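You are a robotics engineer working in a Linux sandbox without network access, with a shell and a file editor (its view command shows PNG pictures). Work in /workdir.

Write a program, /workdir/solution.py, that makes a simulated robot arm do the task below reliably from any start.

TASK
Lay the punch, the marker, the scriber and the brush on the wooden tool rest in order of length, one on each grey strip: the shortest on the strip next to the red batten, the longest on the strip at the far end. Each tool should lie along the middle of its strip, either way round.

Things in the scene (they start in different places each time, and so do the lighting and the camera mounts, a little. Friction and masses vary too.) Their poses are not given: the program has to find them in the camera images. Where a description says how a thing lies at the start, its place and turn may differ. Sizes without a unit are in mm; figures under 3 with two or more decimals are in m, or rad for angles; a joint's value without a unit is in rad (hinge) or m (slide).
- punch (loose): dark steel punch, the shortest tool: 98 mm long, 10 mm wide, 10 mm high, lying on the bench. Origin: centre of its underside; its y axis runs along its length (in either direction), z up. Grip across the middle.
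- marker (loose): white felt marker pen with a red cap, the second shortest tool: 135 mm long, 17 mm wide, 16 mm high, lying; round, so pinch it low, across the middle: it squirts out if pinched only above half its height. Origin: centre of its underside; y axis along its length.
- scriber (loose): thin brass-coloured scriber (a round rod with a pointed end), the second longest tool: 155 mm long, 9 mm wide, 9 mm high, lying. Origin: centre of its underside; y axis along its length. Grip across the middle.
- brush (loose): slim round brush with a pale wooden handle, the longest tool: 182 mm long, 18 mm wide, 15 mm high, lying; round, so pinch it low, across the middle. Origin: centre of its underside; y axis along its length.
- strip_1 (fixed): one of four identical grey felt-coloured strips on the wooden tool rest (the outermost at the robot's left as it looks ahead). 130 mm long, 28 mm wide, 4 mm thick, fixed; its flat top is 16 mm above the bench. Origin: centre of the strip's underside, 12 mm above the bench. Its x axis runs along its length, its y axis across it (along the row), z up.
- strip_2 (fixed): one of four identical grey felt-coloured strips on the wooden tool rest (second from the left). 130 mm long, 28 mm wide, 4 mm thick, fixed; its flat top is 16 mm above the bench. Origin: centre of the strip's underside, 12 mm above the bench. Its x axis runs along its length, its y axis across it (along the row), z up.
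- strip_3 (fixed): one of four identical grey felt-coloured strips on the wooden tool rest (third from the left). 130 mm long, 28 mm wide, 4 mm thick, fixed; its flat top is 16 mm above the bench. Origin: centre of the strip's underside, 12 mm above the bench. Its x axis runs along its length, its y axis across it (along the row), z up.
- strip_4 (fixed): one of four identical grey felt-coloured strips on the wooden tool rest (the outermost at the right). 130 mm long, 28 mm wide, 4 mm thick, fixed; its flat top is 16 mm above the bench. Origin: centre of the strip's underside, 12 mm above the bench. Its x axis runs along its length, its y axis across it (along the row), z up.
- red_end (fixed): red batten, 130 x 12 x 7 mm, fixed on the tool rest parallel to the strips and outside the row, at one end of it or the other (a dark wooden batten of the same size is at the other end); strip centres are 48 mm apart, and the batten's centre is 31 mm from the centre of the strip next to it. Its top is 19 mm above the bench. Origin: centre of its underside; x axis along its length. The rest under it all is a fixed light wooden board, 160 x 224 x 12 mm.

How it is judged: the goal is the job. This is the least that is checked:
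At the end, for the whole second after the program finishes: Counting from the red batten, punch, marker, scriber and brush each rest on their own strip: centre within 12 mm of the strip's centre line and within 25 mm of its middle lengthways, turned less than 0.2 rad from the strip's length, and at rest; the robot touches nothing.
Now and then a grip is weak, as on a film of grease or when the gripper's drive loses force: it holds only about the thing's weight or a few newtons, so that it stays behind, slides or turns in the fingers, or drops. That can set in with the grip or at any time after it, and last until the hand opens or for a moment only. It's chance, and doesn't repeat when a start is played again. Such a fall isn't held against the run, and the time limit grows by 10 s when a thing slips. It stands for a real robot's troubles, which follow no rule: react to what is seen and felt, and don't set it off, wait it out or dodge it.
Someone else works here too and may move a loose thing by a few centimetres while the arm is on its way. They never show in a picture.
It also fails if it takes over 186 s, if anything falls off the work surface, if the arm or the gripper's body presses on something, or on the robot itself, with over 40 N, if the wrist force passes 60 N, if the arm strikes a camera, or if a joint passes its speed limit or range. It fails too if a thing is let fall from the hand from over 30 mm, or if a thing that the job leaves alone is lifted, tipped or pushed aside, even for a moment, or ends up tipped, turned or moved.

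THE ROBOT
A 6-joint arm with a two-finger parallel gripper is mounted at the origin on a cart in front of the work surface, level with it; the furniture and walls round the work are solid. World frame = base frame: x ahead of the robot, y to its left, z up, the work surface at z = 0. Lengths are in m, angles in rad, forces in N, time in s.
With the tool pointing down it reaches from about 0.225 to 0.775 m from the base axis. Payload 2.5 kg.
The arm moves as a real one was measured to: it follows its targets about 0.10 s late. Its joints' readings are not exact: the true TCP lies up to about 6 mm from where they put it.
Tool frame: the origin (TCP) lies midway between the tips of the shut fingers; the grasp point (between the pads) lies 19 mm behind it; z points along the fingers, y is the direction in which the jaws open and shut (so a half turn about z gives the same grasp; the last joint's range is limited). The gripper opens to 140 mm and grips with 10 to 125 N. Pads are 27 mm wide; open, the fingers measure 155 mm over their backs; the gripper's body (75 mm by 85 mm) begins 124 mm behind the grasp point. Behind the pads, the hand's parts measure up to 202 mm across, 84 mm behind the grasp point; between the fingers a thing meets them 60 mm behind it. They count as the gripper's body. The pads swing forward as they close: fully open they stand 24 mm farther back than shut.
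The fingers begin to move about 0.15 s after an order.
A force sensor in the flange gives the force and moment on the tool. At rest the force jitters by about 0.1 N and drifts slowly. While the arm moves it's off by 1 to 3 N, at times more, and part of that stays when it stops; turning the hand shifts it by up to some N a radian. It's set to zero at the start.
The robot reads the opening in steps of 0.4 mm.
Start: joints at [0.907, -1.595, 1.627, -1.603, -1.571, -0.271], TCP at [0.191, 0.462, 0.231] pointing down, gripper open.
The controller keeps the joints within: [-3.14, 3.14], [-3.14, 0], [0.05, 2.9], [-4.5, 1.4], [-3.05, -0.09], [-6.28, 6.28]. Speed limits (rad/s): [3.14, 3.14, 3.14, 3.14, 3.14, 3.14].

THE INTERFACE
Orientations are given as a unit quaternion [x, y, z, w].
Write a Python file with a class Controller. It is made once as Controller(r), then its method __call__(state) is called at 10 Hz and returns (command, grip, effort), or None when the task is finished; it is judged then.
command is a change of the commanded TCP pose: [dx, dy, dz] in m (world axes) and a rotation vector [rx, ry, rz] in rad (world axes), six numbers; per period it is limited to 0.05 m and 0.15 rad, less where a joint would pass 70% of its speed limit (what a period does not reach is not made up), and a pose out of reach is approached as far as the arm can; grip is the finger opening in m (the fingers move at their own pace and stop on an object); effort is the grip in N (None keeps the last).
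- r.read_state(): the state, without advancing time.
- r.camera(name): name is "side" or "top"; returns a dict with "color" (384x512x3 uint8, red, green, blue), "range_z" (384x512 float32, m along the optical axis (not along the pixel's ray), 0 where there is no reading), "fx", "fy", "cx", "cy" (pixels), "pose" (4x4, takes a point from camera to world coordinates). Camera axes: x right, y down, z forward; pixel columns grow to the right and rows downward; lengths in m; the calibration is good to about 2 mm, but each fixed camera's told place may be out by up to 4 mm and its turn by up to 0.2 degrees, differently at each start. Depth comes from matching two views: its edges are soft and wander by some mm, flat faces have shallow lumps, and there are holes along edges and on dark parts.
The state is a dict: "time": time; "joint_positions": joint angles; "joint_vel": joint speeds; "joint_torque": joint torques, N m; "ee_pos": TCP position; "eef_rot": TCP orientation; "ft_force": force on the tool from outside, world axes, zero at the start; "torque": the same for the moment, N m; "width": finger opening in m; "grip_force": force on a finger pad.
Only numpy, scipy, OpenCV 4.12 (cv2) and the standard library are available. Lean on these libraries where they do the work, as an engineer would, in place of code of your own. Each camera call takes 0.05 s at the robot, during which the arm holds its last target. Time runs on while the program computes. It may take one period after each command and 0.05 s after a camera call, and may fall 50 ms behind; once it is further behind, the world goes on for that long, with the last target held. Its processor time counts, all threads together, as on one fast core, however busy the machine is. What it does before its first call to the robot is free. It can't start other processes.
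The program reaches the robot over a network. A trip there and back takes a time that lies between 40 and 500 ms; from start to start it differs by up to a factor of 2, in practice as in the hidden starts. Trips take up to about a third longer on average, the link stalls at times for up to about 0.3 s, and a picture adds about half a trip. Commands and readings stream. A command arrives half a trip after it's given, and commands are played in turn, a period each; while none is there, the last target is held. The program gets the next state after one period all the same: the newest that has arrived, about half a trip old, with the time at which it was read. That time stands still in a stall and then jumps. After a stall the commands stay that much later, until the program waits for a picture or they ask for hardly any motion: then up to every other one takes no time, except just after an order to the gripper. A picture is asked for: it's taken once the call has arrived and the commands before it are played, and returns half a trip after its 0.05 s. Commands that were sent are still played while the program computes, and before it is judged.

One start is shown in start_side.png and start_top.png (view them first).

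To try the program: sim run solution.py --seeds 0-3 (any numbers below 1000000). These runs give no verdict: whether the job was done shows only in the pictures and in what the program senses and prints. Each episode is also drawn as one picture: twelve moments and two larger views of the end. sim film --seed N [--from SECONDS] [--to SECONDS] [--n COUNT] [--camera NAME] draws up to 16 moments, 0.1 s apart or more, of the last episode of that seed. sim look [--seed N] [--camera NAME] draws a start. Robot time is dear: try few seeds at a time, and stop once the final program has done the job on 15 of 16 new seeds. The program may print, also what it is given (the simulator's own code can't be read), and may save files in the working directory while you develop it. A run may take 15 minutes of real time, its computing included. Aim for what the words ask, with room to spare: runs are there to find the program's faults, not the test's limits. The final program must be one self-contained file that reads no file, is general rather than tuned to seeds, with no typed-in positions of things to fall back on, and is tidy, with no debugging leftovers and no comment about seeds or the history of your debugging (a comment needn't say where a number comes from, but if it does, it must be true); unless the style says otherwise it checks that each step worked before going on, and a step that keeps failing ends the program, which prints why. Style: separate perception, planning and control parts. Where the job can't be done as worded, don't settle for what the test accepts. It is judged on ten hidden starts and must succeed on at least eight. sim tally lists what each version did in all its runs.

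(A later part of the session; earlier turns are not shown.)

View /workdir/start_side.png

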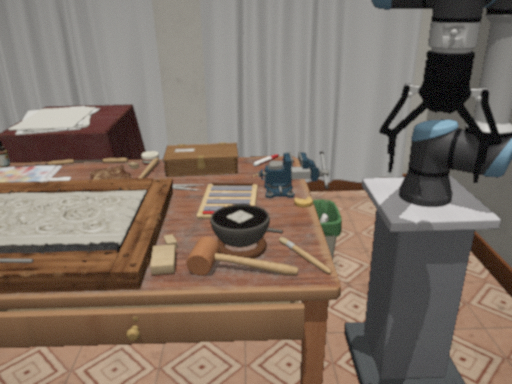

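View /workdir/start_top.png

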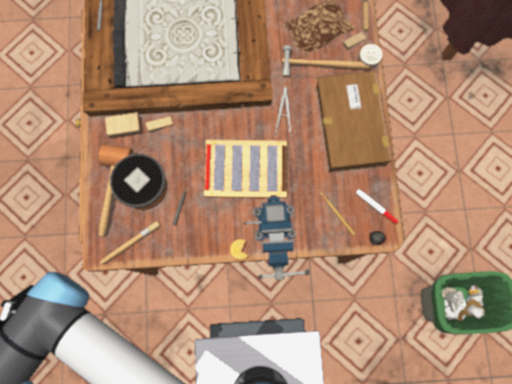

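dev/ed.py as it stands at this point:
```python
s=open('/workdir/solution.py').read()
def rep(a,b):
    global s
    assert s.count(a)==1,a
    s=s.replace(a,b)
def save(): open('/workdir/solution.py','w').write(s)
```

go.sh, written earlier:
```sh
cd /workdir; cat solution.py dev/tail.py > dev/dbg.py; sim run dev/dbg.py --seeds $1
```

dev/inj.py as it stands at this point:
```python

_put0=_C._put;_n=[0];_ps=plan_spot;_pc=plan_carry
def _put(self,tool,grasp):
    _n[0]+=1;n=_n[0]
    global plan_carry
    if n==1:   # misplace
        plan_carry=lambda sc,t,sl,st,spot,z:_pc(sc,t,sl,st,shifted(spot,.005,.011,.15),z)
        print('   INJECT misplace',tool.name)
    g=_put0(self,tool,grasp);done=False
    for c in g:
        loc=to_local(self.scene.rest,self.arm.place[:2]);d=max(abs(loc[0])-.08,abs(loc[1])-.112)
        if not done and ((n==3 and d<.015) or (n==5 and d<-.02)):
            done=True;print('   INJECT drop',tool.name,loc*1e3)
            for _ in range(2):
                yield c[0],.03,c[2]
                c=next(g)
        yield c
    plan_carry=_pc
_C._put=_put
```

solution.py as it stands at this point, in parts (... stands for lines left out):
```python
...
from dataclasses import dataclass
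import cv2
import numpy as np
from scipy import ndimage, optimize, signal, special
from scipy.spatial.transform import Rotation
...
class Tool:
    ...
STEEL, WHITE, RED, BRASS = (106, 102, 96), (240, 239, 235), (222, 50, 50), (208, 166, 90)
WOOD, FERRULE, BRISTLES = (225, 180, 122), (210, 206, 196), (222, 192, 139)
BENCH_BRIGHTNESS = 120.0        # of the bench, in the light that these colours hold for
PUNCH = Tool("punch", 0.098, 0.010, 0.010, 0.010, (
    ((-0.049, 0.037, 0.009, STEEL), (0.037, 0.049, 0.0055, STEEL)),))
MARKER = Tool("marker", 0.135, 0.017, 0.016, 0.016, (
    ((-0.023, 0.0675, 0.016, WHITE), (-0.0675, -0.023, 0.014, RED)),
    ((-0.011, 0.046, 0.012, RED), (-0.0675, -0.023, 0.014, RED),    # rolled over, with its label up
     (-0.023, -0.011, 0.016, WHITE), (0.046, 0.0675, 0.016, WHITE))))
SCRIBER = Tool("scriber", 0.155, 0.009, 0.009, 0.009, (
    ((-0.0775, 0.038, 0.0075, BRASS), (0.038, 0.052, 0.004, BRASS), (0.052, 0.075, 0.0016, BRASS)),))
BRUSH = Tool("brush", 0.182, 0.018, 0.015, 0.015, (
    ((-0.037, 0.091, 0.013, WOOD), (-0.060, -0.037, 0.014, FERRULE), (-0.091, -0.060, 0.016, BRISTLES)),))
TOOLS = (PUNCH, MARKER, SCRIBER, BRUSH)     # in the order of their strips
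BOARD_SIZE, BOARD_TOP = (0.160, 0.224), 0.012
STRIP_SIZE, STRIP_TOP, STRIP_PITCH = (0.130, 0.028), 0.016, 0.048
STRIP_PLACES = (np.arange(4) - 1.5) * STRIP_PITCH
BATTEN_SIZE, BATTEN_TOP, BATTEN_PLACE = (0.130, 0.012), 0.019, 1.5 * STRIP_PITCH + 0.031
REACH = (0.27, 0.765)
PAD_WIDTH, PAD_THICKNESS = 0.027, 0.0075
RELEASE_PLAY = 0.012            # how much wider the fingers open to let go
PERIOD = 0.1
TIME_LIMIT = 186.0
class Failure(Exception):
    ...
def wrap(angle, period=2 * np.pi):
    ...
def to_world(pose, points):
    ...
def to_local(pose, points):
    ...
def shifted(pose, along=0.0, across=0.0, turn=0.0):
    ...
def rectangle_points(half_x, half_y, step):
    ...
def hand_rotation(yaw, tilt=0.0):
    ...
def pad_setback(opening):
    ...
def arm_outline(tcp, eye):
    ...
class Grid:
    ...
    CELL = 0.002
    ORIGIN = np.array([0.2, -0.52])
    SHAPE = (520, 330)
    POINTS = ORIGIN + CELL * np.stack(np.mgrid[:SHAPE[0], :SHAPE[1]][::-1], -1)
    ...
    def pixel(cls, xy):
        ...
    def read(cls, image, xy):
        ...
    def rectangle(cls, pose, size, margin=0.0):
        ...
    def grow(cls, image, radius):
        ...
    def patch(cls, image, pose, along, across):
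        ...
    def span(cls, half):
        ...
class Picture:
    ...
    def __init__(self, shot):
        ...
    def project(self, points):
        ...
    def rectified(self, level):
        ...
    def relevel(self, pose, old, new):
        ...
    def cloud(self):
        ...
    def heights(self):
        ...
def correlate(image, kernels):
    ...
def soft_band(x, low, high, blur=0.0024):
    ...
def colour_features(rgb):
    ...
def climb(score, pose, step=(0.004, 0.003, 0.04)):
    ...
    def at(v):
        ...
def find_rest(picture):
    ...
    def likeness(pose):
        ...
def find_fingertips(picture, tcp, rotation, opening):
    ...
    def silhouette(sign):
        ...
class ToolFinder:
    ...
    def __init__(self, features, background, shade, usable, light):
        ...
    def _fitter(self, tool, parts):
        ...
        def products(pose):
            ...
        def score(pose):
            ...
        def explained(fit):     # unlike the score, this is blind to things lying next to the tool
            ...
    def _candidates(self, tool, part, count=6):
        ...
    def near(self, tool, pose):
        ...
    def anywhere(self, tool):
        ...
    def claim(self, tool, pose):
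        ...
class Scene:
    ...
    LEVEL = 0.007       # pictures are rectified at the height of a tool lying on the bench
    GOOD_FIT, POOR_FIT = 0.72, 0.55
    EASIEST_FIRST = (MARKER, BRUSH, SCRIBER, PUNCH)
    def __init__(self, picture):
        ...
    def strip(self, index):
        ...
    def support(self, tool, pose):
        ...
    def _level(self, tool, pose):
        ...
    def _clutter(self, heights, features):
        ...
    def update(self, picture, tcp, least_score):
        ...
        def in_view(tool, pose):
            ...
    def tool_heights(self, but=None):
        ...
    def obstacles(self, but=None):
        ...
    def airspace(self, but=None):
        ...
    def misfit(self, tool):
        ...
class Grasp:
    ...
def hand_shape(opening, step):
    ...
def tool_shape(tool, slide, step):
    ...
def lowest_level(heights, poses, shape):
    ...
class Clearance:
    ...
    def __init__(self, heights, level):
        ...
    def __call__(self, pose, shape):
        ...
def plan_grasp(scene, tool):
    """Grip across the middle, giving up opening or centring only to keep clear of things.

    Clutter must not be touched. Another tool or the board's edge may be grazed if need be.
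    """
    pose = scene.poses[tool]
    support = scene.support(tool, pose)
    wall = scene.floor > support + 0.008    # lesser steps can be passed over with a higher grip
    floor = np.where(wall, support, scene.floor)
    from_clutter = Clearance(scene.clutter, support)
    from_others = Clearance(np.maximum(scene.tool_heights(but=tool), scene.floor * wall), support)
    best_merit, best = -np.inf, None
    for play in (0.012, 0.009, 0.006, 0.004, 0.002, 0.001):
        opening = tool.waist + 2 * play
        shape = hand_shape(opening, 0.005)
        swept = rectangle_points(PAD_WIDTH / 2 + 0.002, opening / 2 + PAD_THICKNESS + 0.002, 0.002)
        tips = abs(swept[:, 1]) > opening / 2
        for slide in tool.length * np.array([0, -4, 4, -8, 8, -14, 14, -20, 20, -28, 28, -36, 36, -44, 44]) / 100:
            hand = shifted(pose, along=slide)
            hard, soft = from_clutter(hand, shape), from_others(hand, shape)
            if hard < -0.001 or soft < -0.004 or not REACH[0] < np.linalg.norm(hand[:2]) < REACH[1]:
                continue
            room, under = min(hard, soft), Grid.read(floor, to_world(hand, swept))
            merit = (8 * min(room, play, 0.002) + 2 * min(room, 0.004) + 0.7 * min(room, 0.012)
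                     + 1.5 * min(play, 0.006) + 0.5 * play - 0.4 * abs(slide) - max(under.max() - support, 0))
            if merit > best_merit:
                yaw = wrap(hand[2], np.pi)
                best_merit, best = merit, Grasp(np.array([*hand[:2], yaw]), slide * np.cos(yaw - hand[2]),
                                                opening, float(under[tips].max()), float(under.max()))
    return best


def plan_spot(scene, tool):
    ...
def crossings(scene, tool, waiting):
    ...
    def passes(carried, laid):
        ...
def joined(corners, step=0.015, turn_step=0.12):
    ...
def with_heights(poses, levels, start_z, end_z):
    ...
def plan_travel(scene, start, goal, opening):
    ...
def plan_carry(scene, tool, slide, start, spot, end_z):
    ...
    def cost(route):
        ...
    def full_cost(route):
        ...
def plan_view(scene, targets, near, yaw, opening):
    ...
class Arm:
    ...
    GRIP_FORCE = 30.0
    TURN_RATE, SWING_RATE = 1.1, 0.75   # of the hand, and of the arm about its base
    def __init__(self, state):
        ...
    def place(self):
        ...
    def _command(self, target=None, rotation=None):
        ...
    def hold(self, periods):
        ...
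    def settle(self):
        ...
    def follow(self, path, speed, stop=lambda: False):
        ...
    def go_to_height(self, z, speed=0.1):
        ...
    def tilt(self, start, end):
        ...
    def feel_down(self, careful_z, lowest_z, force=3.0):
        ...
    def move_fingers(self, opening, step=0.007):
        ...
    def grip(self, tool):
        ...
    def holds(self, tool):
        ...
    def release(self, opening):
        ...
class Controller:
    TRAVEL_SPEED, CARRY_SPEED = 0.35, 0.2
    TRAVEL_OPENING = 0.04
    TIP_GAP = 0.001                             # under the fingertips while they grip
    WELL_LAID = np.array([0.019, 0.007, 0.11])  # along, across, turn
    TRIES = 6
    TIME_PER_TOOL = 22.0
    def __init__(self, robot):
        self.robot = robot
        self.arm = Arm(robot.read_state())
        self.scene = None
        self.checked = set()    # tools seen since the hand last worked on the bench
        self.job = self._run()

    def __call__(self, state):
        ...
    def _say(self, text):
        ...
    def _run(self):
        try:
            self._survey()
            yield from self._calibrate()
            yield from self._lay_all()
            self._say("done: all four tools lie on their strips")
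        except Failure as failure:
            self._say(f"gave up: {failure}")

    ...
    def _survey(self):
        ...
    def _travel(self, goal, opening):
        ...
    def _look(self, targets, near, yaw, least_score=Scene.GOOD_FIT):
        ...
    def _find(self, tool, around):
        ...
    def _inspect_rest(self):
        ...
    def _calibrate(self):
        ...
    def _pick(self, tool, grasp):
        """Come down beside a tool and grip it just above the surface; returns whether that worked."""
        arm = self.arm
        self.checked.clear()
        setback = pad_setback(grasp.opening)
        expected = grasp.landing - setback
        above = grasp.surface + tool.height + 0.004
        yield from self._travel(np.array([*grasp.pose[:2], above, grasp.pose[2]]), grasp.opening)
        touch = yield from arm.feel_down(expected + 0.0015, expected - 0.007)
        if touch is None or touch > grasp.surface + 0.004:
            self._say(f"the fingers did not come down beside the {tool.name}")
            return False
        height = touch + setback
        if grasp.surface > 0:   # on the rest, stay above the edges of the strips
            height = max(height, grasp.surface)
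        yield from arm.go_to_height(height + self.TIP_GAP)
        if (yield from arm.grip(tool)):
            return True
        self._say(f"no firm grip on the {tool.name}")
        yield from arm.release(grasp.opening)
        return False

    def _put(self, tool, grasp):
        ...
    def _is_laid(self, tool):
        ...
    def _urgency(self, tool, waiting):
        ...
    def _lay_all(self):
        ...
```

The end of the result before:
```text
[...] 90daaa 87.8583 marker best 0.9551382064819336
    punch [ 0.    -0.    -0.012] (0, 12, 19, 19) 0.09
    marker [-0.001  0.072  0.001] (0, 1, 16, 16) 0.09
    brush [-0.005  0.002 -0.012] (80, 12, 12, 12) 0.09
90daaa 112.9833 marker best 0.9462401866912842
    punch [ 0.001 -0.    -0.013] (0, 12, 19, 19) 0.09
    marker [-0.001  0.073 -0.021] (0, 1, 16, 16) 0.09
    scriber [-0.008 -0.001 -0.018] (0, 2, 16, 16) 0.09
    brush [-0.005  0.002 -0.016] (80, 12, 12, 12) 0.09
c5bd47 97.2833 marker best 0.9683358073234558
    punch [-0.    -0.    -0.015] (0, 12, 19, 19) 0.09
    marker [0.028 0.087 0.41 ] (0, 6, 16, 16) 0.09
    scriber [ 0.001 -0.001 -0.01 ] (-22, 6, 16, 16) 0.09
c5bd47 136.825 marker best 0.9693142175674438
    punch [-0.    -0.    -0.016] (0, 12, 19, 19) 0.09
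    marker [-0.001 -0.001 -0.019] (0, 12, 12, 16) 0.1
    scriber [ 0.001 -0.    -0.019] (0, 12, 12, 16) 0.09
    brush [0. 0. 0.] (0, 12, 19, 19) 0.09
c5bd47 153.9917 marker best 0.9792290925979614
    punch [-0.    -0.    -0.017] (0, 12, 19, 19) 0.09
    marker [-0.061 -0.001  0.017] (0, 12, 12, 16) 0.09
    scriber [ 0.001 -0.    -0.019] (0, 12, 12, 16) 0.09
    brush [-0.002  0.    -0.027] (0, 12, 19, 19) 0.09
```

```bash
cd /workdir; python3 - <<'E'
import sys;sys.path.insert(0,'dev')
from ed import rep,save
rep('''        yield from self._travel(np.array([*grasp.pose[:2], above, grasp.pose[2]]), grasp.opening)
''','''        x, y, yaw = shifted(grasp.pose, across=self.NUDGES[self.snags[tool] % len(self.NUDGES)])
        yield from self._travel(np.array([x, y, above, yaw]), grasp.opening)
''')
rep('''beside the {tool.name}")
            return False
''','''beside the {tool.name}")
            self.snags[tool] += 1
            return False
        self.snags[tool] = 0
''')
rep('''    TRIES = 6
''','''    NUDGES = (0.0, 0.0012, -0.0012, 0.0024, -0.0024)    # sideways, after a finger has snagged
    TRIES = 6
''')
rep('''        self.job = self._run()
''','''        self.snags = dict.fromkeys(TOOLS, 0)
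        self.job = self._run()
''')
save()
E
sed -i 's/if n==1:   # misplace/if False:/; s/((n==3 and d<.015) or (n==5 and d<-.02))/((n==2 and d<.015) or (n==5 and d<-.025))/' dev/inj.py
cat solution.py dev/tail.py dev/inj.py > dev/dbg_inj.py; sim run dev/dbg_inj.py --seeds 6-7; bash dev/go.sh 9-11
```

```text
seed 6: ran (113.8 s, 3.27 s of it while the program computed)
  peaks (forces smoothed over 0.04 s; joint_speed as a share of its limit): {'wrist_N': 24.29, 'joint_speed': 0.45}
  printed:
          tips [ 4.7 -3.1]
          touch 11.2 (low 6.0) at [605.6 -60.8] 7.2-10.3 w 40.4 gf 5
          look [402.  150.7  60. ] punch(0.94); marker(0.96); brush(0.91)
          touch -0.7 (low -7.9) at [527.  100.5] 13.6-19.1 w 38.9 gf 6
          touch 16.1 (low 13.0) at [ 616.7 -133.5] 22.9-26.5 w 12.1 gf 32
      27.9 s  set down the brush
          look [ 552.2 -326.2  112. ] punch(0.91); marker(0.96); scriber(0.92); brush(0.97) fit 0.5,0.6,-0.017
          touch -0.3 (low -7.6) at [ 478.3 -275.5] 30.8-34.5 w 34.0 gf 4
       INJECT drop punch [ 80.4 110. ]
      37.4 s  the punch slipped out of the fingers
          look [ 514.4 -357.8   60. ] punch(0.97) mv -1; marker(0.96); scriber(0.92); brush(0.85) fit -2.6,-23.1,0.018
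          touch 0.2 (low -7.0) at [ 519.1 -135.5] 41.5-45.5 w 18.1 gf 5
          touch 16.1 (low 13.0) at [624.4  10.3] 48.5-52.0 w 8.3 gf 35
      53.4 s  set down the punch
          look [ 426.1 -305.    62.2] punch(0.97) fit 3.8,0.4,-0.015; marker(0.96); scriber(0.92); brush(0.85) fit -2.6,-23.1,0.015
          touch -0.6 (low -8.0) at [ 426.1 -179.9] 56.7-61.8 w 40.1 gf 7
          touch 17.1 (low 13.0) at [621.8 -37.6] 65.4-68.5 w 13.6 gf 30
      69.9 s  set down the marker
          look [ 620.5 -235.5  110. ] punch(0.98) fit 3.7,0.3,-0.013; marker(0.98) fit -0.7,0.1,0.016; scriber(0.92); brush(0.84) fit -2.6,-23.1,0.015
          touch 15.0 (low 8.1) at [ 620.5 -110.5] 72.8-77.8 w 38.9 gf 4
       INJECT drop brush [-2.6 48.9]
      79.7 s  the brush slipped out of the fingers
          look [ 619.9 -313.8  112.3] punch(0.97) fit 3.7,0.3,-0.013; marker(0.98) fit -0.6,0.2,0.014; scriber(0.92); brush(0.84) fit -1.9,-23.1,-0.001
          touch 15.1 (low 8.1) at [ 619.9 -110.5] 83.1-87.7 w 38.9 gf 3
          touch 23.8 (low 13.0) at [ 616.7 -133.5] 89.8-92.2 w 11.3 gf 35
      93.6 s  set down the brush
          look [275.3 254.5  60. ] punch(0.97) fit 3.7,0.3,-0.013; marker(0.97) fit -0.6,-0.0,0.022; scriber(0.92); brush(0.97) fit -0.3,0.1,-0.015
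          touch -0.1 (low -7.5) at [400.3 229.5] 97.4-101.3 w 32.9 gf 4
          touch 17.1 (low 13.0) at [619.3 -85.5] 106.0-109.2 w 6.8 gf 31
     110.6 s  set down the scriber
          look [ 619.3 -260.5  112.3] punch(0.97) fit 3.7,0.3,-0.016; marker(0.97) fit -0.6,-0.0,0.022; scriber(0.98) fit 2.4,0.7,-0.016; brush(0.97) fit -0.3,0.1,-0.015
     111.9 s  done: all four tools lie on their strips
    id 4bb646 offset [-3.7  3.  -3.7]
seed 7: ran (144.19 s, 3.42 s of it while the program computed)
  peaks (forces smoothed over 0.04 s; joint_speed as a share of its limit): {'wrist_N': 26.52, 'joint_speed': 0.51}
  printed:
          tips [ 4.  -1.3]
          touch 11.1 (low 6.0) at [602.8  40. ] 7.6-11.4 w 40.4 gf 4
          look [ 421.4 -303.8   60. ] punch(0.93); marker(0.93); brush(0.91)
          touch -0.5 (low -8.0) at [ 421.5 -203.7] 15.2-21.1 w 40.1 gf 5
      22.9 s  no firm grip on the marker
          look [ 421.5 -303.7   60. ] punch(0.93); marker(0.92); brush(0.91)
          touch -0.5 (low -8.0) at [ 420.7 -203.3] 26.5-32.4 w 40.1 gf 4
          touch 17.3 (low 13.0) at [620.5  62. ] 36.6-40.3 w 13.2 gf 30
      41.8 s  set down the marker
          look [260.1 322.2  60. ] punch(0.93); marker(0.98) fit -0.0,-1.0,0.017; scriber(0.93); brush(0.91)
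          touch -0.6 (low -7.9) at [410.1 347.2] 45.5-51.3 w 38.9 gf 6
      53.1 s  no firm grip on the brush
          look [260.1 322.2  60. ] punch(0.94); marker(0.98) fit -0.0,-1.0,0.017; scriber(0.93); brush(0.91)
          touch -0.6 (low -7.9) at [411.8 348. ] 57.0-62.8 w 38.9 gf 4
       INJECT drop brush [83.  17.3]
      66.9 s  the brush slipped out of the fingers
          look [ 537.6 -197.7   60. ] punch(0.93); marker(0.98) fit -0.0,-1.0,0.017; brush(0.97) mv -1
          touch 11.3 (low 4.1) at [539.8  22.3] 70.3-77.1 w 38.9 gf 3
          touch 17.4 (low 13.0) at [609.2 -33.3] 79.6-84.3 w 12.1 gf 30
      85.8 s  set down the brush
          look [ 527.2 -378.9  111.1] punch(0.94); marker(0.98) fit -0.0,-1.0,0.017; scriber(0.91); brush(0.98) fit -2.3,-0.8,-0.016
          touch 0.1 (low -7.0) at [ 487.3 -311.5] 89.3-93.6 w 21.2 gf 4
          touch 17.1 (low 13.0) at [636.4  11.8] 98.0-101.7 w 6.8 gf 30
     103.1 s  set down the scriber
          look [289.2 319.2  60. ] punch(0.94); marker(0.98) fit -0.0,-1.0,0.017; scriber(0.98) fit -7.4,-0.5,-0.019; brush(0.98) fit -2.3,-0.8,-0.016
          touch -0.2 (low -7.6) at [414.2 244.2] 106.8-111.2 w 34.0 gf 5
     113.1 s  no firm grip on the punch
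          look [289.2 319.2  60. ] punch(0.94); marker(0.98) fit -0.0,-1.0,0.017; scriber(0.98) fit -7.6,-0.5,-0.018; brush(0.98) fit -2.3,-0.8,-0.016
          touch -0.1 (low -7.6) at [416.7 245.6] 117.1-121.7 w 34.0 gf 4
       INJECT drop punch [ 42.  -82.1]
     125.1 s  the punch slipped out of the fingers
          look [ 587.7 -101.1   60. ] punch(0.94) fit 27.1,-10.4,-0.136; marker(0.98) fit -0.0,-1.0,0.017; scriber(0.98) fit -7.6,-0.5,-0.018
          touch 18.5 (low 11.4) at [600.4 123.2] 128.4-133.3 w 34.0 gf 3
          touch 20.1 (low 13.0) at [626.1 109.7] 135.7-139.2 w 7.9 gf 30
     140.9 s  set down the punch
          look [426.1 209.7  60. ] punch(0.97) fit 0.7,-0.5,-0.018; marker(0.98) fit -0.0,-1.0,0.017; scriber(0.98) fit -7.6,-0.5,-0.018; brush(0.98) fit -2.4,-0.8,-0.014
     142.2 s  done: all four tools lie on their strips
    id 273ab6 offset [-3.   1.4 -3.8]
seed 6 drawn, picture: /workdir/pics/film_30_6.png
seed 7 drawn, picture: /workdir/pics/film_30_7.png
2 run
seed 9: ran (94.87 s, 2.21 s of it while the program computed)
  peaks (forces smoothed over 0.04 s; joint_speed as a share of its limit): {'wrist_N': 25.97, 'joint_speed': 0.49}; upsets: ['punch was moved 22 mm at 3.1 s']
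  printed:
          tips [ 9.9 -0.7]
          touch 11.1 (low 6.0) at [629.7 -44.6] 7.6-11.8 w 40.4 gf 5
          look [ 312.7 -288.2   60. ] punch(0.95) mv 23; marker(0.96); scriber(0.92); brush(0.92)
          touch -0.5 (low -7.9) at [ 412.6 -238. ] 15.3-21.8 w 38.9 gf 5
          touch 16.9 (low 13.0) at [636.   28.7] 26.8-31.3 w 12.1 gf 30
      32.9 s  set down the brush
          look [285.2 243.   60. ] punch(0.95); marker(0.96); scriber(0.92); brush(0.97) fit 2.6,-2.0,0.018
          touch -0.1 (low -7.6) at [410.2 218. ] 38.8-43.5 w 34.0 gf 5
          touch 17.1 (low 13.0) at [ 653.2 -114.2] 49.0-53.1 w 7.9 gf 31
      54.6 s  set down the punch
          look [ 606.7 -290.2  109.5] punch(0.98) fit -1.0,-0.5,-0.028; marker(0.96); scriber(0.91); brush(0.97) fit 2.5,-1.9,0.018
          touch 0.2 (low -6.9) at [ 530.  -306.7] 58.6-63.3 w 17.0 gf 3
          touch 17.2 (low 13.0) at [598.6 -24.1] 67.0-71.2 w 6.8 gf 32
      72.7 s  set down the scriber
          look [344.2 207.1  60. ] punch(0.98) fit -0.9,-0.6,-0.029; marker(0.96); scriber(0.98) fit 3.6,-1.8,-0.020; brush(0.97) fit 2.5,-1.9,0.018
          touch -0.6 (low -8.0) at [469.2  82.1] 76.1-82.5 w 40.1 gf 5
          touch 17.1 (low 13.0) at [647.5 -66.6] 86.1-90.0 w 13.6 gf 30
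      91.5 s  set down the marker
          look [ 647.5 -216.6  109.4] punch(0.98) fit -0.4,-0.6,-0.030; marker(0.97) fit -0.7,-1.5,0.018; scriber(0.98) fit 3.8,-1.8,-0.019; brush(0.97) fit 2.5,-1.9,0.018
      92.7 s  done: all four tools lie on their strips
    id 58f409 offset [-8.7  0.6 -3.8]
seed 10: ran (80.93 s, 2.13 s of it while the program computed)
  peaks (forces smoothed over 0.04 s; joint_speed as a share of its limit): {'wrist_N': 25.46, 'joint_speed': 0.56}
  printed:
          tips [ 4.5 -0.5]
          touch 11.1 (low 6.0) at [602.5 -36.6] 7.3-10.5 w 40.4 gf 6
          look [630.9  83.   60. ] punch(0.76); marker(0.97); scriber(0.93); brush(0.88)
          touch -0.2 (low -7.6) at [505.3 108. ] 14.0-17.8 w 34.0 gf 6
          touch 17.3 (low 13.0) at [ 606.1 -110.1] 21.5-24.4 w 7.9 gf 31
      25.8 s  set down the punch
          look [ 270.8 -392.4   60. ] punch(0.95) fit -0.4,-0.3,-0.028; marker(0.96); scriber(0.92); brush(0.84)
          touch -0.4 (low -7.9) at [ 371.3 -267.2] 29.3-34.6 w 38.9 gf 5
          touch 17.1 (low 13.0) at [628.5  32.2] 39.2-42.8 w 12.1 gf 30
      44.3 s  set down the brush
          look [262.8 299.   60. ] punch(0.95) fit -0.2,-0.3,-0.028; marker(0.96); scriber(0.92); brush(0.98) fit 4.4,-1.0,-0.019
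          touch -0.0 (low -7.5) at [387.8 224. ] 48.0-51.9 w 32.9 gf 7
          touch 17.2 (low 13.0) at [621.  -15.2] 56.1-59.6 w 6.8 gf 31
      61.0 s  set down the scriber
          look [ 409.9 -380.9   60.1] punch(0.95) fit -0.2,-0.3,-0.027; marker(0.93); scriber(0.98) fit 0.8,-0.6,-0.020; brush(0.98) fit 4.4,-1.0,-0.019
          touch 0.1 (low -7.1) at [ 485.3 -306.3] 64.3-69.2 w 23.8 gf 4
          touch 17.0 (low 13.0) at [613.6 -62.7] 73.4-76.5 w 13.6 gf 30
      77.9 s  set down the marker
          look [ 488.6 -212.7   60. ] punch(0.95) fit 0.7,-0.3,-0.033; marker(0.98) fit 1.3,-1.4,-0.015; scriber(0.98) fit 1.3,-0.6,-0.020; brush(0.98) fit 4.4,-1.0,-0.018
      79.1 s  done: all four tools lie on their strips
    id 12e93c offset [-3.4  0.4 -3.8]
seed 11: ran (99.02 s, 2.3 s of it while the program computed)
  peaks (forces smoothed over 0.04 s; joint_speed as a share of its limit): {'wrist_N': 24.09, 'joint_speed': 0.41}
  printed:
          tips [-0.3 -3.9]
          touch 11.2 (low 6.0) at [569.9   9. ] 7.3-11.0 w 40.4 gf 4
          look [262.  313.9  60. ] punch(0.94); marker(0.92); scriber(0.93); brush(0.90)
          touch -0.7 (low -8.0) at [412.  263.9] 14.7-21.0 w 40.1 gf 3
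      22.8 s  no firm grip on the marker
          look [262.  313.9  60. ] punch(0.94); marker(0.92); scriber(0.93); brush(0.91)
          touch -0.7 (low -8.0) at [413.2 264. ] 26.7-32.6 w 40.1 gf 3
          touch 17.2 (low 13.0) at [579.8 -17.5] 36.5-40.1 w 13.6 gf 30
      41.6 s  set down the marker
          look [ 442.9 -384.    63.3] punch(0.94); marker(0.95) fit 1.0,1.8,-0.030; scriber(0.93); brush(0.91)
          touch -0.6 (low -7.9) at [ 442.9 -284. ] 45.0-51.1 w 38.9 gf 3
          touch 17.0 (low 13.0) at [599.2  76.5] 56.8-60.6 w 12.1 gf 30
      62.1 s  set down the brush
          look [316.1 192.2  60. ] punch(0.94); marker(0.95) fit 1.0,1.7,-0.029; scriber(0.93); brush(0.90) fit -1.2,0.8,0.021
          touch -0.1 (low -7.5) at [416.1 142.4] 67.8-72.0 w 32.9 gf 5
          touch 17.1 (low 13.0) at [589.5  29.5] 75.5-79.0 w 6.8 gf 30
      80.5 s  set down the scriber
          look [ 488.3 -288.8   60. ] punch(0.94); marker(0.95) fit 1.0,1.7,-0.029; scriber(0.96) fit -1.7,0.1,-0.017; brush(0.89) fit -1.2,0.9,0.022
          touch -0.3 (low -7.6) at [ 488.4 -163.8] 83.7-88.1 w 34.0 gf 4
          touch 17.2 (low 13.0) at [570.1 -64.5] 91.0-94.5 w 7.9 gf 31
      96.0 s  set down the punch
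          look [ 520.1 -189.5   60. ] punch(0.93) fit -3.0,-2.4,-0.018; marker(0.95) fit 1.0,1.7,-0.029; scriber(0.96) fit -1.7,0.1,-0.017; brush(0.89) fit -1.2,0.9,0.021
      97.0 s  done: all four tools lie on their strips
    id 97003a offset [ 1.3  3.9 -3.7]
seed 9 drawn, picture: /workdir/pics/film_33_9.png
seed 10 drawn, picture: /workdir/pics/film_33_10.png
seed 11 drawn, picture: /workdir/pics/film_33_11.png
3 run
```

```bash
cd /workdir; python3 - <<'E'
import sys;sys.path.insert(0,'dev')
from ed import rep,save
rep('''        if (yield from arm.grip(tool)):
            return True
        self._say(f"no firm grip on the {tool.name}")
        yield from arm.release(grasp.opening)
        return False
''','''        for _ in range(3):
            if (yield from arm.grip(tool)):
                return True
            between = arm.holds(tool)
            self._say(f"weak grip on the {tool.name}" if between else f"missed the {tool.name}")
            yield from arm.release(grasp.opening)
            if not between:
                break
        return False
''')
rep('''            self._say("done: all four tools lie on their strips")
''','''            self._say("done: all four tools are seen on their strips")
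            for tool in TOOLS:
                along, across, turn = abs(self.scene.misfit(tool))
                self._say(f"{tool.name}: off by {1000 * along:.0f} mm along, {1000 * across:.0f} mm across, "
                          f"{turn:.2f} rad")
''')
rep('''        for slide in tool.length * np.array([0, -4, 4, -8, 8, -14, 14, -20, 20, -28, 28, -36, 36, -44, 44]) / 100:
''','''        for slide in slides:
''')
rep('''    best_merit, best = -np.inf, None
''','''    slides = tool.length * np.outer([0.0, 0.04, 0.08, 0.14, 0.2, 0.28, 0.36, 0.44], [-1, 1]).ravel()[1:]
    best_merit, best = -np.inf, None
''')
save()
E
awk 'length>110{print FILENAME": "FNR": "length}' solution.py; sed -n '/^class Scene/,$p' solution.py
```

```text
solution.py: 296: 112
class Scene:
    """What is known of the bench: the rest, the tools and the heights of everything else."""
    LEVEL = 0.007       # pictures are rectified at the height of a tool lying on the bench
    GOOD_FIT, POOR_FIT = 0.72, 0.55
    EASIEST_FIRST = (MARKER, BRUSH, SCRIBER, PUNCH)

    def __init__(self, picture):
        """Survey a picture in which the arm hides nothing and the rest is empty."""
        self.eye = picture.eye
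        self.rest = find_rest(picture)
        if self.rest is None:
            raise Failure("the tool rest and its red batten were not found")
        self.board = Grid.rectangle(self.rest, BOARD_SIZE)
        self.floor = np.where(self.board, BOARD_TOP, 0).astype(np.float32)
        for index in range(4):
            self.floor[Grid.rectangle(self.strip(index), STRIP_SIZE)] = STRIP_TOP
        for y in (-BATTEN_PLACE, BATTEN_PLACE):
            self.floor[Grid.rectangle(shifted(self.rest, across=y), BATTEN_SIZE)] = BATTEN_TOP
        heights, self.bench = picture.heights()

        image = picture.rectified(self.LEVEL)
        self.bench_colour = np.median(image[self.bench & (heights < 0.005)], axis=0)
        self.light = self.bench_colour.mean() / BENCH_BRIGHTNESS
        self.background = colour_features(image)
        plain = colour_features(cv2.medianBlur(image, 23))
        low = self.bench & (heights < 0.026) & ~Grid.rectangle(self.rest, BOARD_SIZE, 0.005)
        self.shade = np.zeros_like(plain)   # brightness that shadows take from this picture
        self.shade[..., 0] = (colour_features(self.bench_colour)[0] - 0.06 - plain[..., 0]).clip(0, 0.3)
        finder = ToolFinder(self.background, plain, self.shade, low, self.light)
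        self.poses = {}
        for tool in self.EASIEST_FIRST:
            pose, score = finder.anywhere(tool)
            if score < self.POOR_FIT:
                raise Failure(f"the {tool.name} was not found")
            finder.claim(tool, pose)
            under = Grid.rectangle(pose, (tool.length, tool.width), 0.008) & low
            self.background[under] = plain[under]
            self.poses[tool] = picture.relevel(pose, self.LEVEL, self._level(tool, pose))
        self.clutter = self._clutter(heights, self.background)

    def strip(self, index):
        return shifted(self.rest, across=STRIP_PLACES[index])

    def support(self, tool, pose):
        """Height of the surface under the middle of a tool."""
        under = Grid.read(self.floor, to_world(pose, rectangle_points(0.3 * tool.length, 0.003, 0.003)))
        return float(np.percentile(under, 70))

    def _level(self, tool, pose):
        """Height of a tool's outline as the camera sees it."""
        return self.support(tool, pose) + 0.6 * tool.height

    def _clutter(self, heights, features):
        """Heights of all but the tools and the rest. Low things get their outline from colour."""
        heights = np.where(Grid.rectangle(self.rest, BOARD_SIZE, 0.012) & (heights < 0.042), 0, heights)
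        other = np.linalg.norm(features - colour_features(self.bench_colour), axis=2) > 0.2
        other &= ~Grid.rectangle(self.rest, BOARD_SIZE, 0.008)
        for tool, pose in self.poses.items():
            if pose is not None:
                mask = Grid.rectangle(pose, (tool.length, tool.width), 0.006)
                other[mask] = False
                heights[mask & (heights < 0.024)] = 0
        other = ndimage.binary_opening(other, np.ones((3, 3)))
        nearby = Grid.grow(np.where(other & (heights > 0.007), heights.clip(0, 0.022), 0), 0.01)
        low = np.where(other & (nearby > 0), nearby + 0.008, 0)
        return np.where(heights > 0.022, heights + 0.006, low).astype(np.float32)

    def update(self, picture, tcp, least_score):
        """Take in a picture with the hand at `tcp`; returns the tools that were seen in full."""
        hidden = np.zeros(Grid.SHAPE, np.uint8)
        for x, y, radius in arm_outline(tcp[None], picture.eye)[0]:
            cv2.circle(hidden, np.rint(Grid.pixel(np.array([x, y]))).astype(int).tolist(),
                       round(radius / Grid.CELL), 1, -1)
        features = colour_features(picture.rectified(self.LEVEL))
        finder = ToolFinder(features, self.background, self.shade, self.bench & (hidden == 0), self.light)

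        def in_view(tool, pose):
            return hidden[Grid.rectangle(pose, (tool.length, tool.width), 0.004)].mean() < 0.03

        found, missing = {}, []
        for tool in self.EASIEST_FIRST:
            pose = self.poses[tool]
            if pose is not None:
                pose = picture.relevel(pose, self._level(tool, pose), self.LEVEL)
                if not in_view(tool, pose):
                    finder.claim(tool, pose)
                    continue
                pose, score = finder.near(tool, pose)
                if score > self.GOOD_FIT:
                    finder.claim(tool, pose)
                    found[tool] = pose
                    continue
            missing.append(tool)
        for tool in missing:
            pose, score = finder.anywhere(tool)
            before, self.poses[tool] = self.poses[tool], None
            unmoved = before is not None and np.linalg.norm(pose[:2] - before[:2]) < 0.01
            if score > (self.POOR_FIT if unmoved else least_score):
                finder.claim(tool, pose)
                found[tool] = pose
        for tool, pose in found.items():
            self.poses[tool] = picture.relevel(pose, self.LEVEL, self._level(tool, pose))

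        heights, bench = picture.heights()
        fresh = bench & (Grid.grow(hidden, 0.024) == 0) & (heights < 0.04) & (self.clutter < 0.04)
        self.clutter[fresh] = self._clutter(heights, features)[fresh]
        return {tool for tool, pose in found.items() if in_view(tool, pose)}

    def tool_heights(self, but=None):
        heights = np.zeros(Grid.SHAPE, np.float32)
        for tool, pose in self.poses.items():
            if tool is not but and pose is not None:
                mask = Grid.rectangle(pose, (tool.length, tool.waist))
                heights[mask] = np.maximum(heights[mask], self.support(tool, pose) + tool.height)
        return heights

    def obstacles(self, but=None):
        """Heights of everything on the bench but one tool."""
        return np.max([self.clutter, self.floor, self.tool_heights(but)], 0)

    def airspace(self, but=None):
        """Obstacles for moving about. Thin parts that stick out over the floor give no depth,
        so beyond the bench's edge anything near a tall thing counts as just as tall."""
        overhang = ndimage.maximum_filter(self.clutter, round(0.16 / Grid.CELL))
        return np.where(self.bench, self.obstacles(but), overhang)

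    def misfit(self, tool):
        """How a tool lies relative to its strip: along, across, turn."""
        strip, pose = self.strip(TOOLS.index(tool)), self.poses[tool]
        return np.array([*to_local(strip, pose[:2]), wrap(pose[2] - strip[2], np.pi)])


# ======================================================================================
# Planning
# ======================================================================================

@dataclass
class Grasp:
    pose: np.ndarray    # of the hand
    slide: float        # from the middle of the tool to the hand, along the hand's x axis
    opening: float
    landing: float      # height of the surface under the open fingertips
    surface: float      # highest surface that they pass over as they close


def hand_shape(opening, step):
    """Sample points (x, y, height above the fingertips) of the underside of the hand."""
    tiers = ((PAD_WIDTH / 2, opening / 2 + PAD_THICKNESS, 0.0),
             (PAD_WIDTH / 2, opening / 2 + 0.013, 0.033),
             (0.02, opening / 2 + 0.033, 0.06),
             (0.038, max(0.068, opening / 2 + 0.033), 0.125))
    points = [rectangle_points(x, y, step) for x, y, _ in tiers]
    return np.vstack([np.c_[p, np.full(len(p), tier[2])] for p, tier in zip(points, tiers)])


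def tool_shape(tool, slide, step):
    points = rectangle_points(tool.length / 2, 0.0, step) - [slide, 0.0]
    return np.c_[points, np.zeros(len(points))]


def lowest_level(heights, poses, shape):
    """Height at which `shape`, put at each of the flat poses, would come to rest."""
    under = Grid.read(heights, to_world(np.asarray(poses)[..., None, :], shape[:, :2]))
    return (under - shape[:, 2]).max(-1)


class Clearance:
    """Sideways distance from a shape, lowered to a given height, to what stands in its way."""

    def __init__(self, heights, level):
        self.heights, self.level, self.maps = heights, level, {}

    def __call__(self, pose, shape):
        room = np.inf
        for tier in np.unique(shape[:, 2]):
            if tier not in self.maps:
                free = np.uint8(self.heights <= self.level + (tier - 0.004 if tier else 0.0035))
                signed = (cv2.distanceTransform(free, cv2.DIST_L2, 5)
                          - cv2.distanceTransform(1 - free, cv2.DIST_L2, 5))
                self.maps[tier] = Grid.CELL * (signed - np.sign(signed) / 2).clip(-100, 100)
            points = Grid.pixel(to_world(pose, shape[shape[:, 2] == tier, :2]))
            room = min(room, ndimage.map_coordinates(self.maps[tier], points.T[::-1], order=1).min())
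        return room


def plan_grasp(scene, tool):
    """Grip across the middle, giving up opening or centring only to keep clear of things.

    Clutter must not be touched. Another tool or the board's edge may be grazed if need be.
    """
    pose = scene.poses[tool]
    support = scene.support(tool, pose)
    wall = scene.floor > support + 0.008    # lesser steps can be passed over with a higher grip
    floor = np.where(wall, support, scene.floor)
    from_clutter = Clearance(scene.clutter, support)
    from_others = Clearance(np.maximum(scene.tool_heights(but=tool), scene.floor * wall), support)
    slides = tool.length * np.outer([0.0, 0.04, 0.08, 0.14, 0.2, 0.28, 0.36, 0.44], [-1, 1]).ravel()[1:]
    best_merit, best = -np.inf, None
    for play in (0.012, 0.009, 0.006, 0.004, 0.002, 0.001):
        opening = tool.waist + 2 * play
        shape = hand_shape(opening, 0.005)
        swept = rectangle_points(PAD_WIDTH / 2 + 0.002, opening / 2 + PAD_THICKNESS + 0.002, 0.002)
        tips = abs(swept[:, 1]) > opening / 2
        for slide in slides:
            hand = shifted(pose, along=slide)
            hard, soft = from_clutter(hand, shape), from_others(hand, shape)
            if hard < -0.001 or soft < -0.004 or not REACH[0] < np.linalg.norm(hand[:2]) < REACH[1]:
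                continue
            room, under = min(hard, soft), Grid.read(floor, to_world(hand, swept))
            merit = (8 * min(room, play, 0.002) + 2 * min(room, 0.004) + 0.7 * min(room, 0.012)
                     + 1.5 * min(play, 0.006) + 0.5 * play - 0.4 * abs(slide) - max(under.max() - support, 0))
            if merit > best_merit:
                yaw = wrap(hand[2], np.pi)
                best_merit, best = merit, Grasp(np.array([*hand[:2], yaw]), slide * np.cos(yaw - hand[2]),
                                                opening, float(under[tips].max()), float(under.max()))
    return best


def plan_spot(scene, tool):
    """Where to lay a tool, and whether that place is free.

    It is the middle of the strip, moved along only if an end of the tool lacks room.
    """
    strip = scene.strip(TOOLS.index(tool))
    clearance = Clearance(scene.obstacles(but=tool), STRIP_TOP)
    shape = np.vstack([tool_shape(tool, 0.0, 0.004), hand_shape(tool.waist + RELEASE_PLAY, 0.004)])
    rooms = {along: min(clearance(shifted(strip, along=along), shape), 0.012)
             for along in np.linspace(-0.012, 0.012, 9)}
    along = max(rooms, key=lambda a: rooms[a] - 0.3 * abs(a))
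    return shifted(strip, along=along), rooms[along] > 0


def crossings(scene, tool, waiting):
    """How many more loads pass over a laid tool if this one is laid before the others."""
    def passes(carried, laid):
        if carried is laid or scene.poses[carried] is None:
            return 0
        start = to_local(scene.rest, scene.poses[carried][:2])[1]
        goal, other = STRIP_PLACES[TOOLS.index(carried)], STRIP_PLACES[TOOLS.index(laid)]
        return int((start - other) * (goal - other) < 0)

    return sum(passes(other, tool) - passes(tool, other) for other in waiting)


def joined(corners, step=0.015, turn_step=0.12):
    """Flat poses at short intervals along straight lines through `corners`."""
    legs = [np.linspace(a, b, 1 + int(max(np.linalg.norm((b - a)[:2]) / step, abs(b[2] - a[2]) / turn_step)),
                        endpoint=False) for a, b in zip(corners, corners[1:])]
    return np.vstack(legs + [corners[-1]])


def with_heights(poses, levels, start_z, end_z):
    """Path (x, y, z, yaw) that rises straight up, keeps above `levels` and sinks straight down."""
    levels = ndimage.maximum_filter1d(levels, 5, mode="nearest")
    levels[0], levels[-1] = max(levels[0], start_z), max(levels[-1], end_z)
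    steps = abs(np.subtract.outer(np.arange(len(levels)), np.arange(len(levels))))
    levels = (levels - 0.015 * steps).max(1)
    path = np.c_[poses[:, :2], levels, poses[:, 2]]
    path = np.vstack([path[0], path, path[-1]])
    path[0, 2], path[-1, 2] = start_z, end_z
    return path


def plan_travel(scene, start, goal, opening):
    """Path of the empty hand between two places (x, y, z, yaw)."""
    poses = joined([start[[0, 1, 3]], goal[[0, 1, 3]]])
    levels = lowest_level(Grid.grow(scene.airspace(), 0.016), poses, hand_shape(opening, 0.015))
    return with_heights(poses, np.maximum(levels, 0.02) + 0.03, start[2], goal[2])


def plan_carry(scene, tool, slide, start, spot, end_z):
    """Path that keeps the tool low and over free bench, where it can be fetched if it drops."""
    grown = Grid.grow(scene.airspace(but=tool), 0.012)
    things = np.where(scene.clutter > 0, scene.clutter + 0.03, scene.tool_heights(but=tool) * 1.5)
    hazard = np.maximum(cv2.blur(Grid.grow(things, 0.016), (15, 15)),
                        0.1 * cv2.blur(np.float32(~scene.bench), (31, 31)))
    gutter = Grid.rectangle(scene.rest, BOARD_SIZE, 0.02) & ~Grid.rectangle(scene.rest, BOARD_SIZE, -0.01)
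    load = tool_shape(tool, slide, 0.016)
    shape = np.vstack([load, hand_shape(tool.width, 0.02)])
    begin = start[[0, 1, 3]]
    routes = []
    turn = wrap(spot[2] - begin[2], np.pi)
    for yaw in begin[2] + np.array([turn, turn - np.copysign(np.pi, turn)]):
        end = shifted(np.array([*spot[:2], yaw]), along=slide)
        routes.append([begin, end])
        for xy in (begin[:2] + end[:2]) / 2 + rectangle_points(0.12, 0.16, 0.04):
            if REACH[0] < np.linalg.norm(xy) < REACH[1]:
                routes += [[begin, np.array([*xy, via]), end] for via in np.linspace(begin[2], yaw, 3)]

    def cost(route):
        poses = joined(route, 0.025, 0.2)
        alongside = Grid.read(gutter, to_world(poses[:, None], load[:, :2])).mean(1)  # no room for a finger
< truncated lines 294-333 >
...as_euler("ZYX")[0]
        self.opening = state["width"]

    @property
    def place(self):
        """Commanded (x, y, z, yaw) in the scene."""
        return np.array([*(self.target - self.offset), self.yaw])

    def _command(self, target=None, rotation=None):
        target = self.target if target is None else np.array(target)
        rotation = self.rotation if rotation is None else rotation
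        change = np.r_[target - self.target, (rotation * self.rotation.inv()).as_rotvec()]
        self.target, self.rotation = target, rotation
        return change, self.opening, self.GRIP_FORCE

    def hold(self, periods):
        for _ in range(periods):
            yield self._command()

    def settle(self):
        """Wait for the arm to arrive; returns False if it does not."""
        for _ in range(25):
            turn = (Rotation.from_quat(self.state["eef_rot"]) * self.rotation.inv()).magnitude()
            if np.linalg.norm(self.state["ee_pos"] - self.target) < 0.0005 and turn < 0.01:
                return True
            yield self._command()
        return False

    def follow(self, path, speed, stop=lambda: False):
        """Run along places (x, y, z, yaw); returns False if `stop` cut that short."""
        steps, swings = np.diff(path, axis=0), np.diff(np.arctan2(path[:, 1], path[:, 0]))
        times = np.r_[0, np.cumsum(np.max([np.linalg.norm(steps[:, :3], axis=1) / speed,
                                           abs(steps[:, 2]) / 0.15,
                                           abs(swings) / self.SWING_RATE,
                                           abs(steps[:, 3]) / self.TURN_RATE], 0) + 1e-9)]
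        ticks = np.arange(-2, times[-1] / PERIOD + 3) * PERIOD
        places = np.stack([np.interp(ticks, times, column) for column in path.T], -1)
        for place in ndimage.uniform_filter1d(places, 3, axis=0, mode="nearest")[2:]:
            if stop():
                return False
            self.yaw = place[3]
            yield self._command(place[:3] + self.offset, hand_rotation(self.yaw))
        return True

    def go_to_height(self, z, speed=0.1):
        yield from self.follow(np.array([self.place, [*self.place[:2], z, self.yaw]]), speed)

    def tilt(self, start, end):
        for angle in start + (end - start) * (1 - np.cos(np.linspace(0, np.pi, 9)[1:])) / 2:
            yield self._command(rotation=hand_rotation(self.yaw, angle))

    def feel_down(self, careful_z, lowest_z, force=3.0):
        """Sink until something pushes back; returns the height of that touch, or None.

        The readings come late, so the target is never more than a short lead below the last
        of them, and shorter still below `careful_z`. That bounds the force of the touch
        whatever the link's delay is.
        """
        if not (yield from self.settle()):
            return self.state["ee_pos"][2] - self.offset[2]
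        unloaded = self.state["ft_force"][2]
        for _ in range(200):
            z = self.state["ee_pos"][2] - self.offset[2]
            if self.state["ft_force"][2] - unloaded > force:
                yield self._command([*self.target[:2], z + self.offset[2] + 0.0003])
                return z
            if z < lowest_z + 0.0003:
                break
            commanded = self.place[2]
            step, lead = (0.0006, 0.002) if commanded > careful_z else (0.0003, 0.0011)
            drop = commanded - max(commanded - step, z - lead, lowest_z)
            yield self._command(self.target - [0, 0, max(drop, 0.0)])
        return None

    def move_fingers(self, opening, step=0.007):
        while abs(self.opening - opening) > 1e-9:
            self.opening += np.clip(opening - self.opening, -step, step)
            yield self._command()

    def grip(self, tool):
        """Close on a tool; returns whether it is held firmly."""
        before = self.state["width"]
        yield from self.move_fingers(0.0)
        last, still = self.state, 0
        for _ in range(25):
            yield self._command()
            if self.state["time"] > last["time"]:
                width = self.state["width"]
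                still = still + 1 if width < before - 0.002 and abs(width - last["width"]) < 0.0005 else 0
                last = self.state
            if still >= 3:
                break
        return self.holds(tool) and self.state["grip_force"] > 0.4 * self.GRIP_FORCE

    def holds(self, tool):
        return 0.003 < self.state["width"] < tool.width + 0.005

    def release(self, opening):
        self.opening = self.state["width"]
        yield from self.move_fingers(opening, 0.004)
        for _ in range(25):
            if self.state["width"] > opening - 0.004:
                return
            yield self._command()
        raise Failure("the fingers do not open")


# ======================================================================================
# The job
# ======================================================================================

class Controller:
    TRAVEL_SPEED, CARRY_SPEED = 0.35, 0.2
    TRAVEL_OPENING = 0.04
    TIP_GAP = 0.001                             # under the fingertips while they grip
    WELL_LAID = np.array([0.019, 0.007, 0.11])  # along, across, turn
    NUDGES = (0.0, 0.0012, -0.0012, 0.0024, -0.0024)    # sideways, after a finger has snagged
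    TRIES = 6
    TIME_PER_TOOL = 22.0

    def __init__(self, robot):
        self.robot = robot
        self.arm = Arm(robot.read_state())
        self.scene = None
        self.checked = set()    # tools seen since the hand last worked on the bench
        self.snags = dict.fromkeys(TOOLS, 0)
        self.job = self._run()

    def __call__(self, state):
        self.arm.state = state
        return next(self.job, None)

    def _say(self, text):
        print(f"{self.arm.state['time']:6.1f} s  {text}")

    def _run(self):
        try:
            self._survey()
            yield from self._calibrate()
            yield from self._lay_all()
            self._say("done: all four tools are seen on their strips")
            for tool in TOOLS:
                along, across, turn = abs(self.scene.misfit(tool))
                self._say(f"{tool.name}: off by {1000 * along:.0f} mm along, {1000 * across:.0f} mm across, "
                          f"{turn:.2f} rad")
        except Failure as failure:
            self._say(f"gave up: {failure}")

    # ---- seeing ----

    def _survey(self):
        for tries_left in (2, 1, 0):
            try:
                self.scene = Scene(Picture(self.robot.camera("top")))
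                return
            except Failure:
                if not tries_left:
                    raise

    def _travel(self, goal, opening):
        path = plan_travel(self.scene, self.arm.place, goal, max(opening, self.arm.opening))
        self.arm.opening = opening
        yield from self.arm.follow(path, self.TRAVEL_SPEED)

    def _look(self, targets, near, yaw, least_score=Scene.GOOD_FIT):
        """Move just far enough from `near` to show `targets`; returns the tools seen."""
        view = plan_view(self.scene, targets, near, yaw, self.TRAVEL_OPENING)
        yield from self._travel(view, min(self.arm.opening, self.TRAVEL_OPENING))
        yield from self.arm.hold(1)
        seen = self.scene.update(Picture(self.robot.camera("top")), view[:3], least_score)
        self.checked |= seen
        return seen

    def _find(self, tool, around):
        """Get a fresh pose of a tool: from close by if possible, else with more and more in view."""
        scene = self.scene
        wider = [(around + rectangle_points(0.12, 0.12, 0.04), Scene.GOOD_FIT),
                 (Grid.POINTS[::20, ::20][scene.bench[::20, ::20]], Scene.POOR_FIT)]
        for _ in range(4):
            pose = scene.poses[tool]
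            if pose is not None:
                targets = to_world(pose, rectangle_points(tool.length / 2 + 0.015, 0.02, 0.02))
                seen = yield from self._look(targets, pose[:2], wrap(pose[2], np.pi))
            elif wider:
                targets, least_score = wider.pop(0)
                seen = yield from self._look(targets, around, self.arm.yaw, least_score)
            else:
                break
            if tool in seen:
                return True
        return False

    def _inspect_rest(self):
        targets = to_world(self.scene.rest, rectangle_points(0.115, 0.1, 0.03))
        yield from self._look(targets, self.arm.place[:2], self.arm.yaw)

    # ---- hand and eye ----

    def _calibrate(self):
        """Measure the arm's offset at the rest: sideways by sight, in height by touch."""
        arm, rest = self.arm, self.scene.rest
        yaw, opening = wrap(rest[2], np.pi), STRIP_PITCH - PAD_THICKNESS
        for along, tilt in ((-0.015, 0.45), (0.015, 0.4), (-0.03, 0.55)):
            place = shifted(np.array([*rest[:2], yaw]), along=along)
            yield from self._travel(np.array([*place[:2], 0.05, yaw]), opening)
            yield from arm.tilt(0.0, tilt)
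            yield from arm.hold(3)
            picture = Picture(self.robot.camera("top"))
            shift = find_fingertips(picture, arm.target, arm.rotation, opening)
            yield from arm.tilt(tilt, 0.0)
            if shift is not None:
                break
        else:
            raise Failure("the fingertips were not seen")
        arm.offset[:2] = -shift

        expected = STRIP_TOP - pad_setback(opening)     # one finger on each middle strip
        yield from arm.follow(np.array([arm.place, [*place[:2], expected + 0.009, yaw]]), 0.1)
        touch = yield from arm.feel_down(-np.inf, expected - 0.009)
        if touch is None:
            raise Failure("the rest was not felt where it was seen")
        arm.offset[2] = touch - expected
        sight = (arm.target - picture.eye) / (arm.target - picture.eye)[2]
        arm.offset[:2] += arm.offset[2] * sight[:2]     # the fingertips were seen that much lower

    # ---- handling ----

    def _pick(self, tool, grasp):
        """Come down beside a tool and grip it just above the surface; returns whether that worked."""
        arm = self.arm
        self.checked.clear()
        setback = pad_setback(grasp.opening)
        expected = grasp.landing - setback
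        above = grasp.surface + tool.height + 0.004
        x, y, yaw = shifted(grasp.pose, across=self.NUDGES[self.snags[tool] % len(self.NUDGES)])
        yield from self._travel(np.array([x, y, above, yaw]), grasp.opening)
        touch = yield from arm.feel_down(expected + 0.0015, expected - 0.007)
        if touch is None or touch > grasp.surface + 0.004:
            self._say(f"the fingers did not come down beside the {tool.name}")
            self.snags[tool] += 1
            return False
        self.snags[tool] = 0
        height = touch + setback
        if grasp.surface > 0:   # on the rest, stay above the edges of the strips
            height = max(height, grasp.surface)
        yield from arm.go_to_height(height + self.TIP_GAP)
        for _ in range(3):
            if (yield from arm.grip(tool)):
                return True
            between = arm.holds(tool)
            self._say(f"weak grip on the {tool.name}" if between else f"missed the {tool.name}")
            yield from arm.release(grasp.opening)
            if not between:
                break
        return False

    def _put(self, tool, grasp):
        """Carry the gripped tool to its strip, set it down and let go."""
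        arm, scene = self.arm, self.scene
        spot, _ = plan_spot(scene, tool)
        below_tips = self.TIP_GAP + max(grasp.surface - scene.support(tool, scene.poses[tool]), 0)
        expected = STRIP_TOP + below_tips
        shape = np.vstack([tool_shape(tool, 0.0, 0.004), hand_shape(tool.width, 0.004)])
        above = max(expected, lowest_level(scene.obstacles(but=tool), spot, shape) + below_tips) + 0.012
        path = plan_carry(scene, tool, grasp.slide, arm.place, spot, above)
        scene.poses[tool] = None
        if (yield from arm.follow(path, self.CARRY_SPEED, stop=lambda: not arm.holds(tool))):
            yield from arm.feel_down(expected, STRIP_TOP - 0.003, force=5.0)
        if not arm.holds(tool):
            self._say(f"the {tool.name} slipped out of the fingers")
            return
        yield from arm.hold(1)
        yield from arm.release(arm.state["width"] + RELEASE_PLAY)
        yield from arm.go_to_height(arm.place[2] + 0.02, 0.06)
        scene.poses[tool] = spot
        self._say(f"set down the {tool.name}")

    def _is_laid(self, tool):
        return self.scene.poses[tool] is not None and (abs(self.scene.misfit(tool)) < self.WELL_LAID).all()

    def _urgency(self, tool, waiting):
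        """Lost tools come first, then those whose strip is free and out of the others' way."""
        pose = self.scene.poses[tool]
        if pose is None:
            return (0,)
        return (1 if plan_spot(self.scene, tool)[1] else 2, crossings(self.scene, tool, waiting),
                np.linalg.norm(pose[:2] - self.arm.place[:2]))

    def _lay_all(self):
        """Work on one tool after another until pictures show all four well laid."""
        scene, arm = self.scene, self.arm
        tries, put_off = dict.fromkeys(TOOLS, 0), dict.fromkeys(TOOLS, 0)
        last_known = {tool: scene.poses[tool][:2] for tool in TOOLS}
        while True:
            if all(map(self._is_laid, TOOLS)):
                yield from self._inspect_rest()
            waiting = ([tool for tool in TOOLS if not self._is_laid(tool)]
                       or [tool for tool in TOOLS if tool not in self.checked])
            if not waiting:
                return
            tool = min(waiting, key=lambda t: (tries[t] >= self.TRIES, put_off[t], self._urgency(t, waiting)))
            if tries[tool] >= self.TRIES or arm.state["time"] > TIME_LIMIT - self.TIME_PER_TOOL:
                yield from arm.go_to_height(max(arm.place[2], 0.06))
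                raise Failure(("out of tries" if tries[tool] >= self.TRIES else "out of time")
                              + " with these not seen well laid: " + ", ".join(t.name for t in waiting))
            tries[tool] += 1

            if not (yield from self._find(tool, last_known[tool])):
                self._say(f"the {tool.name} is not to be seen")
                put_off[tool] += 1
                continue
            if self._is_laid(tool):
                continue
            last_known[tool] = scene.poses[tool][:2]
            grasp = plan_grasp(scene, tool)
            blocked = len(waiting) > 1 and not put_off[tool] and not plan_spot(scene, tool)[1]
            if grasp is None or blocked:
                self._say(f"no room to {'grip' if grasp is None else 'lay'} the {tool.name}")
                put_off[tool] += 1
            elif (yield from self._pick(tool, grasp)):
                yield from self._put(tool, grasp)
                last_known[tool] = arm.state["ee_pos"][:2] - arm.offset[:2]
```

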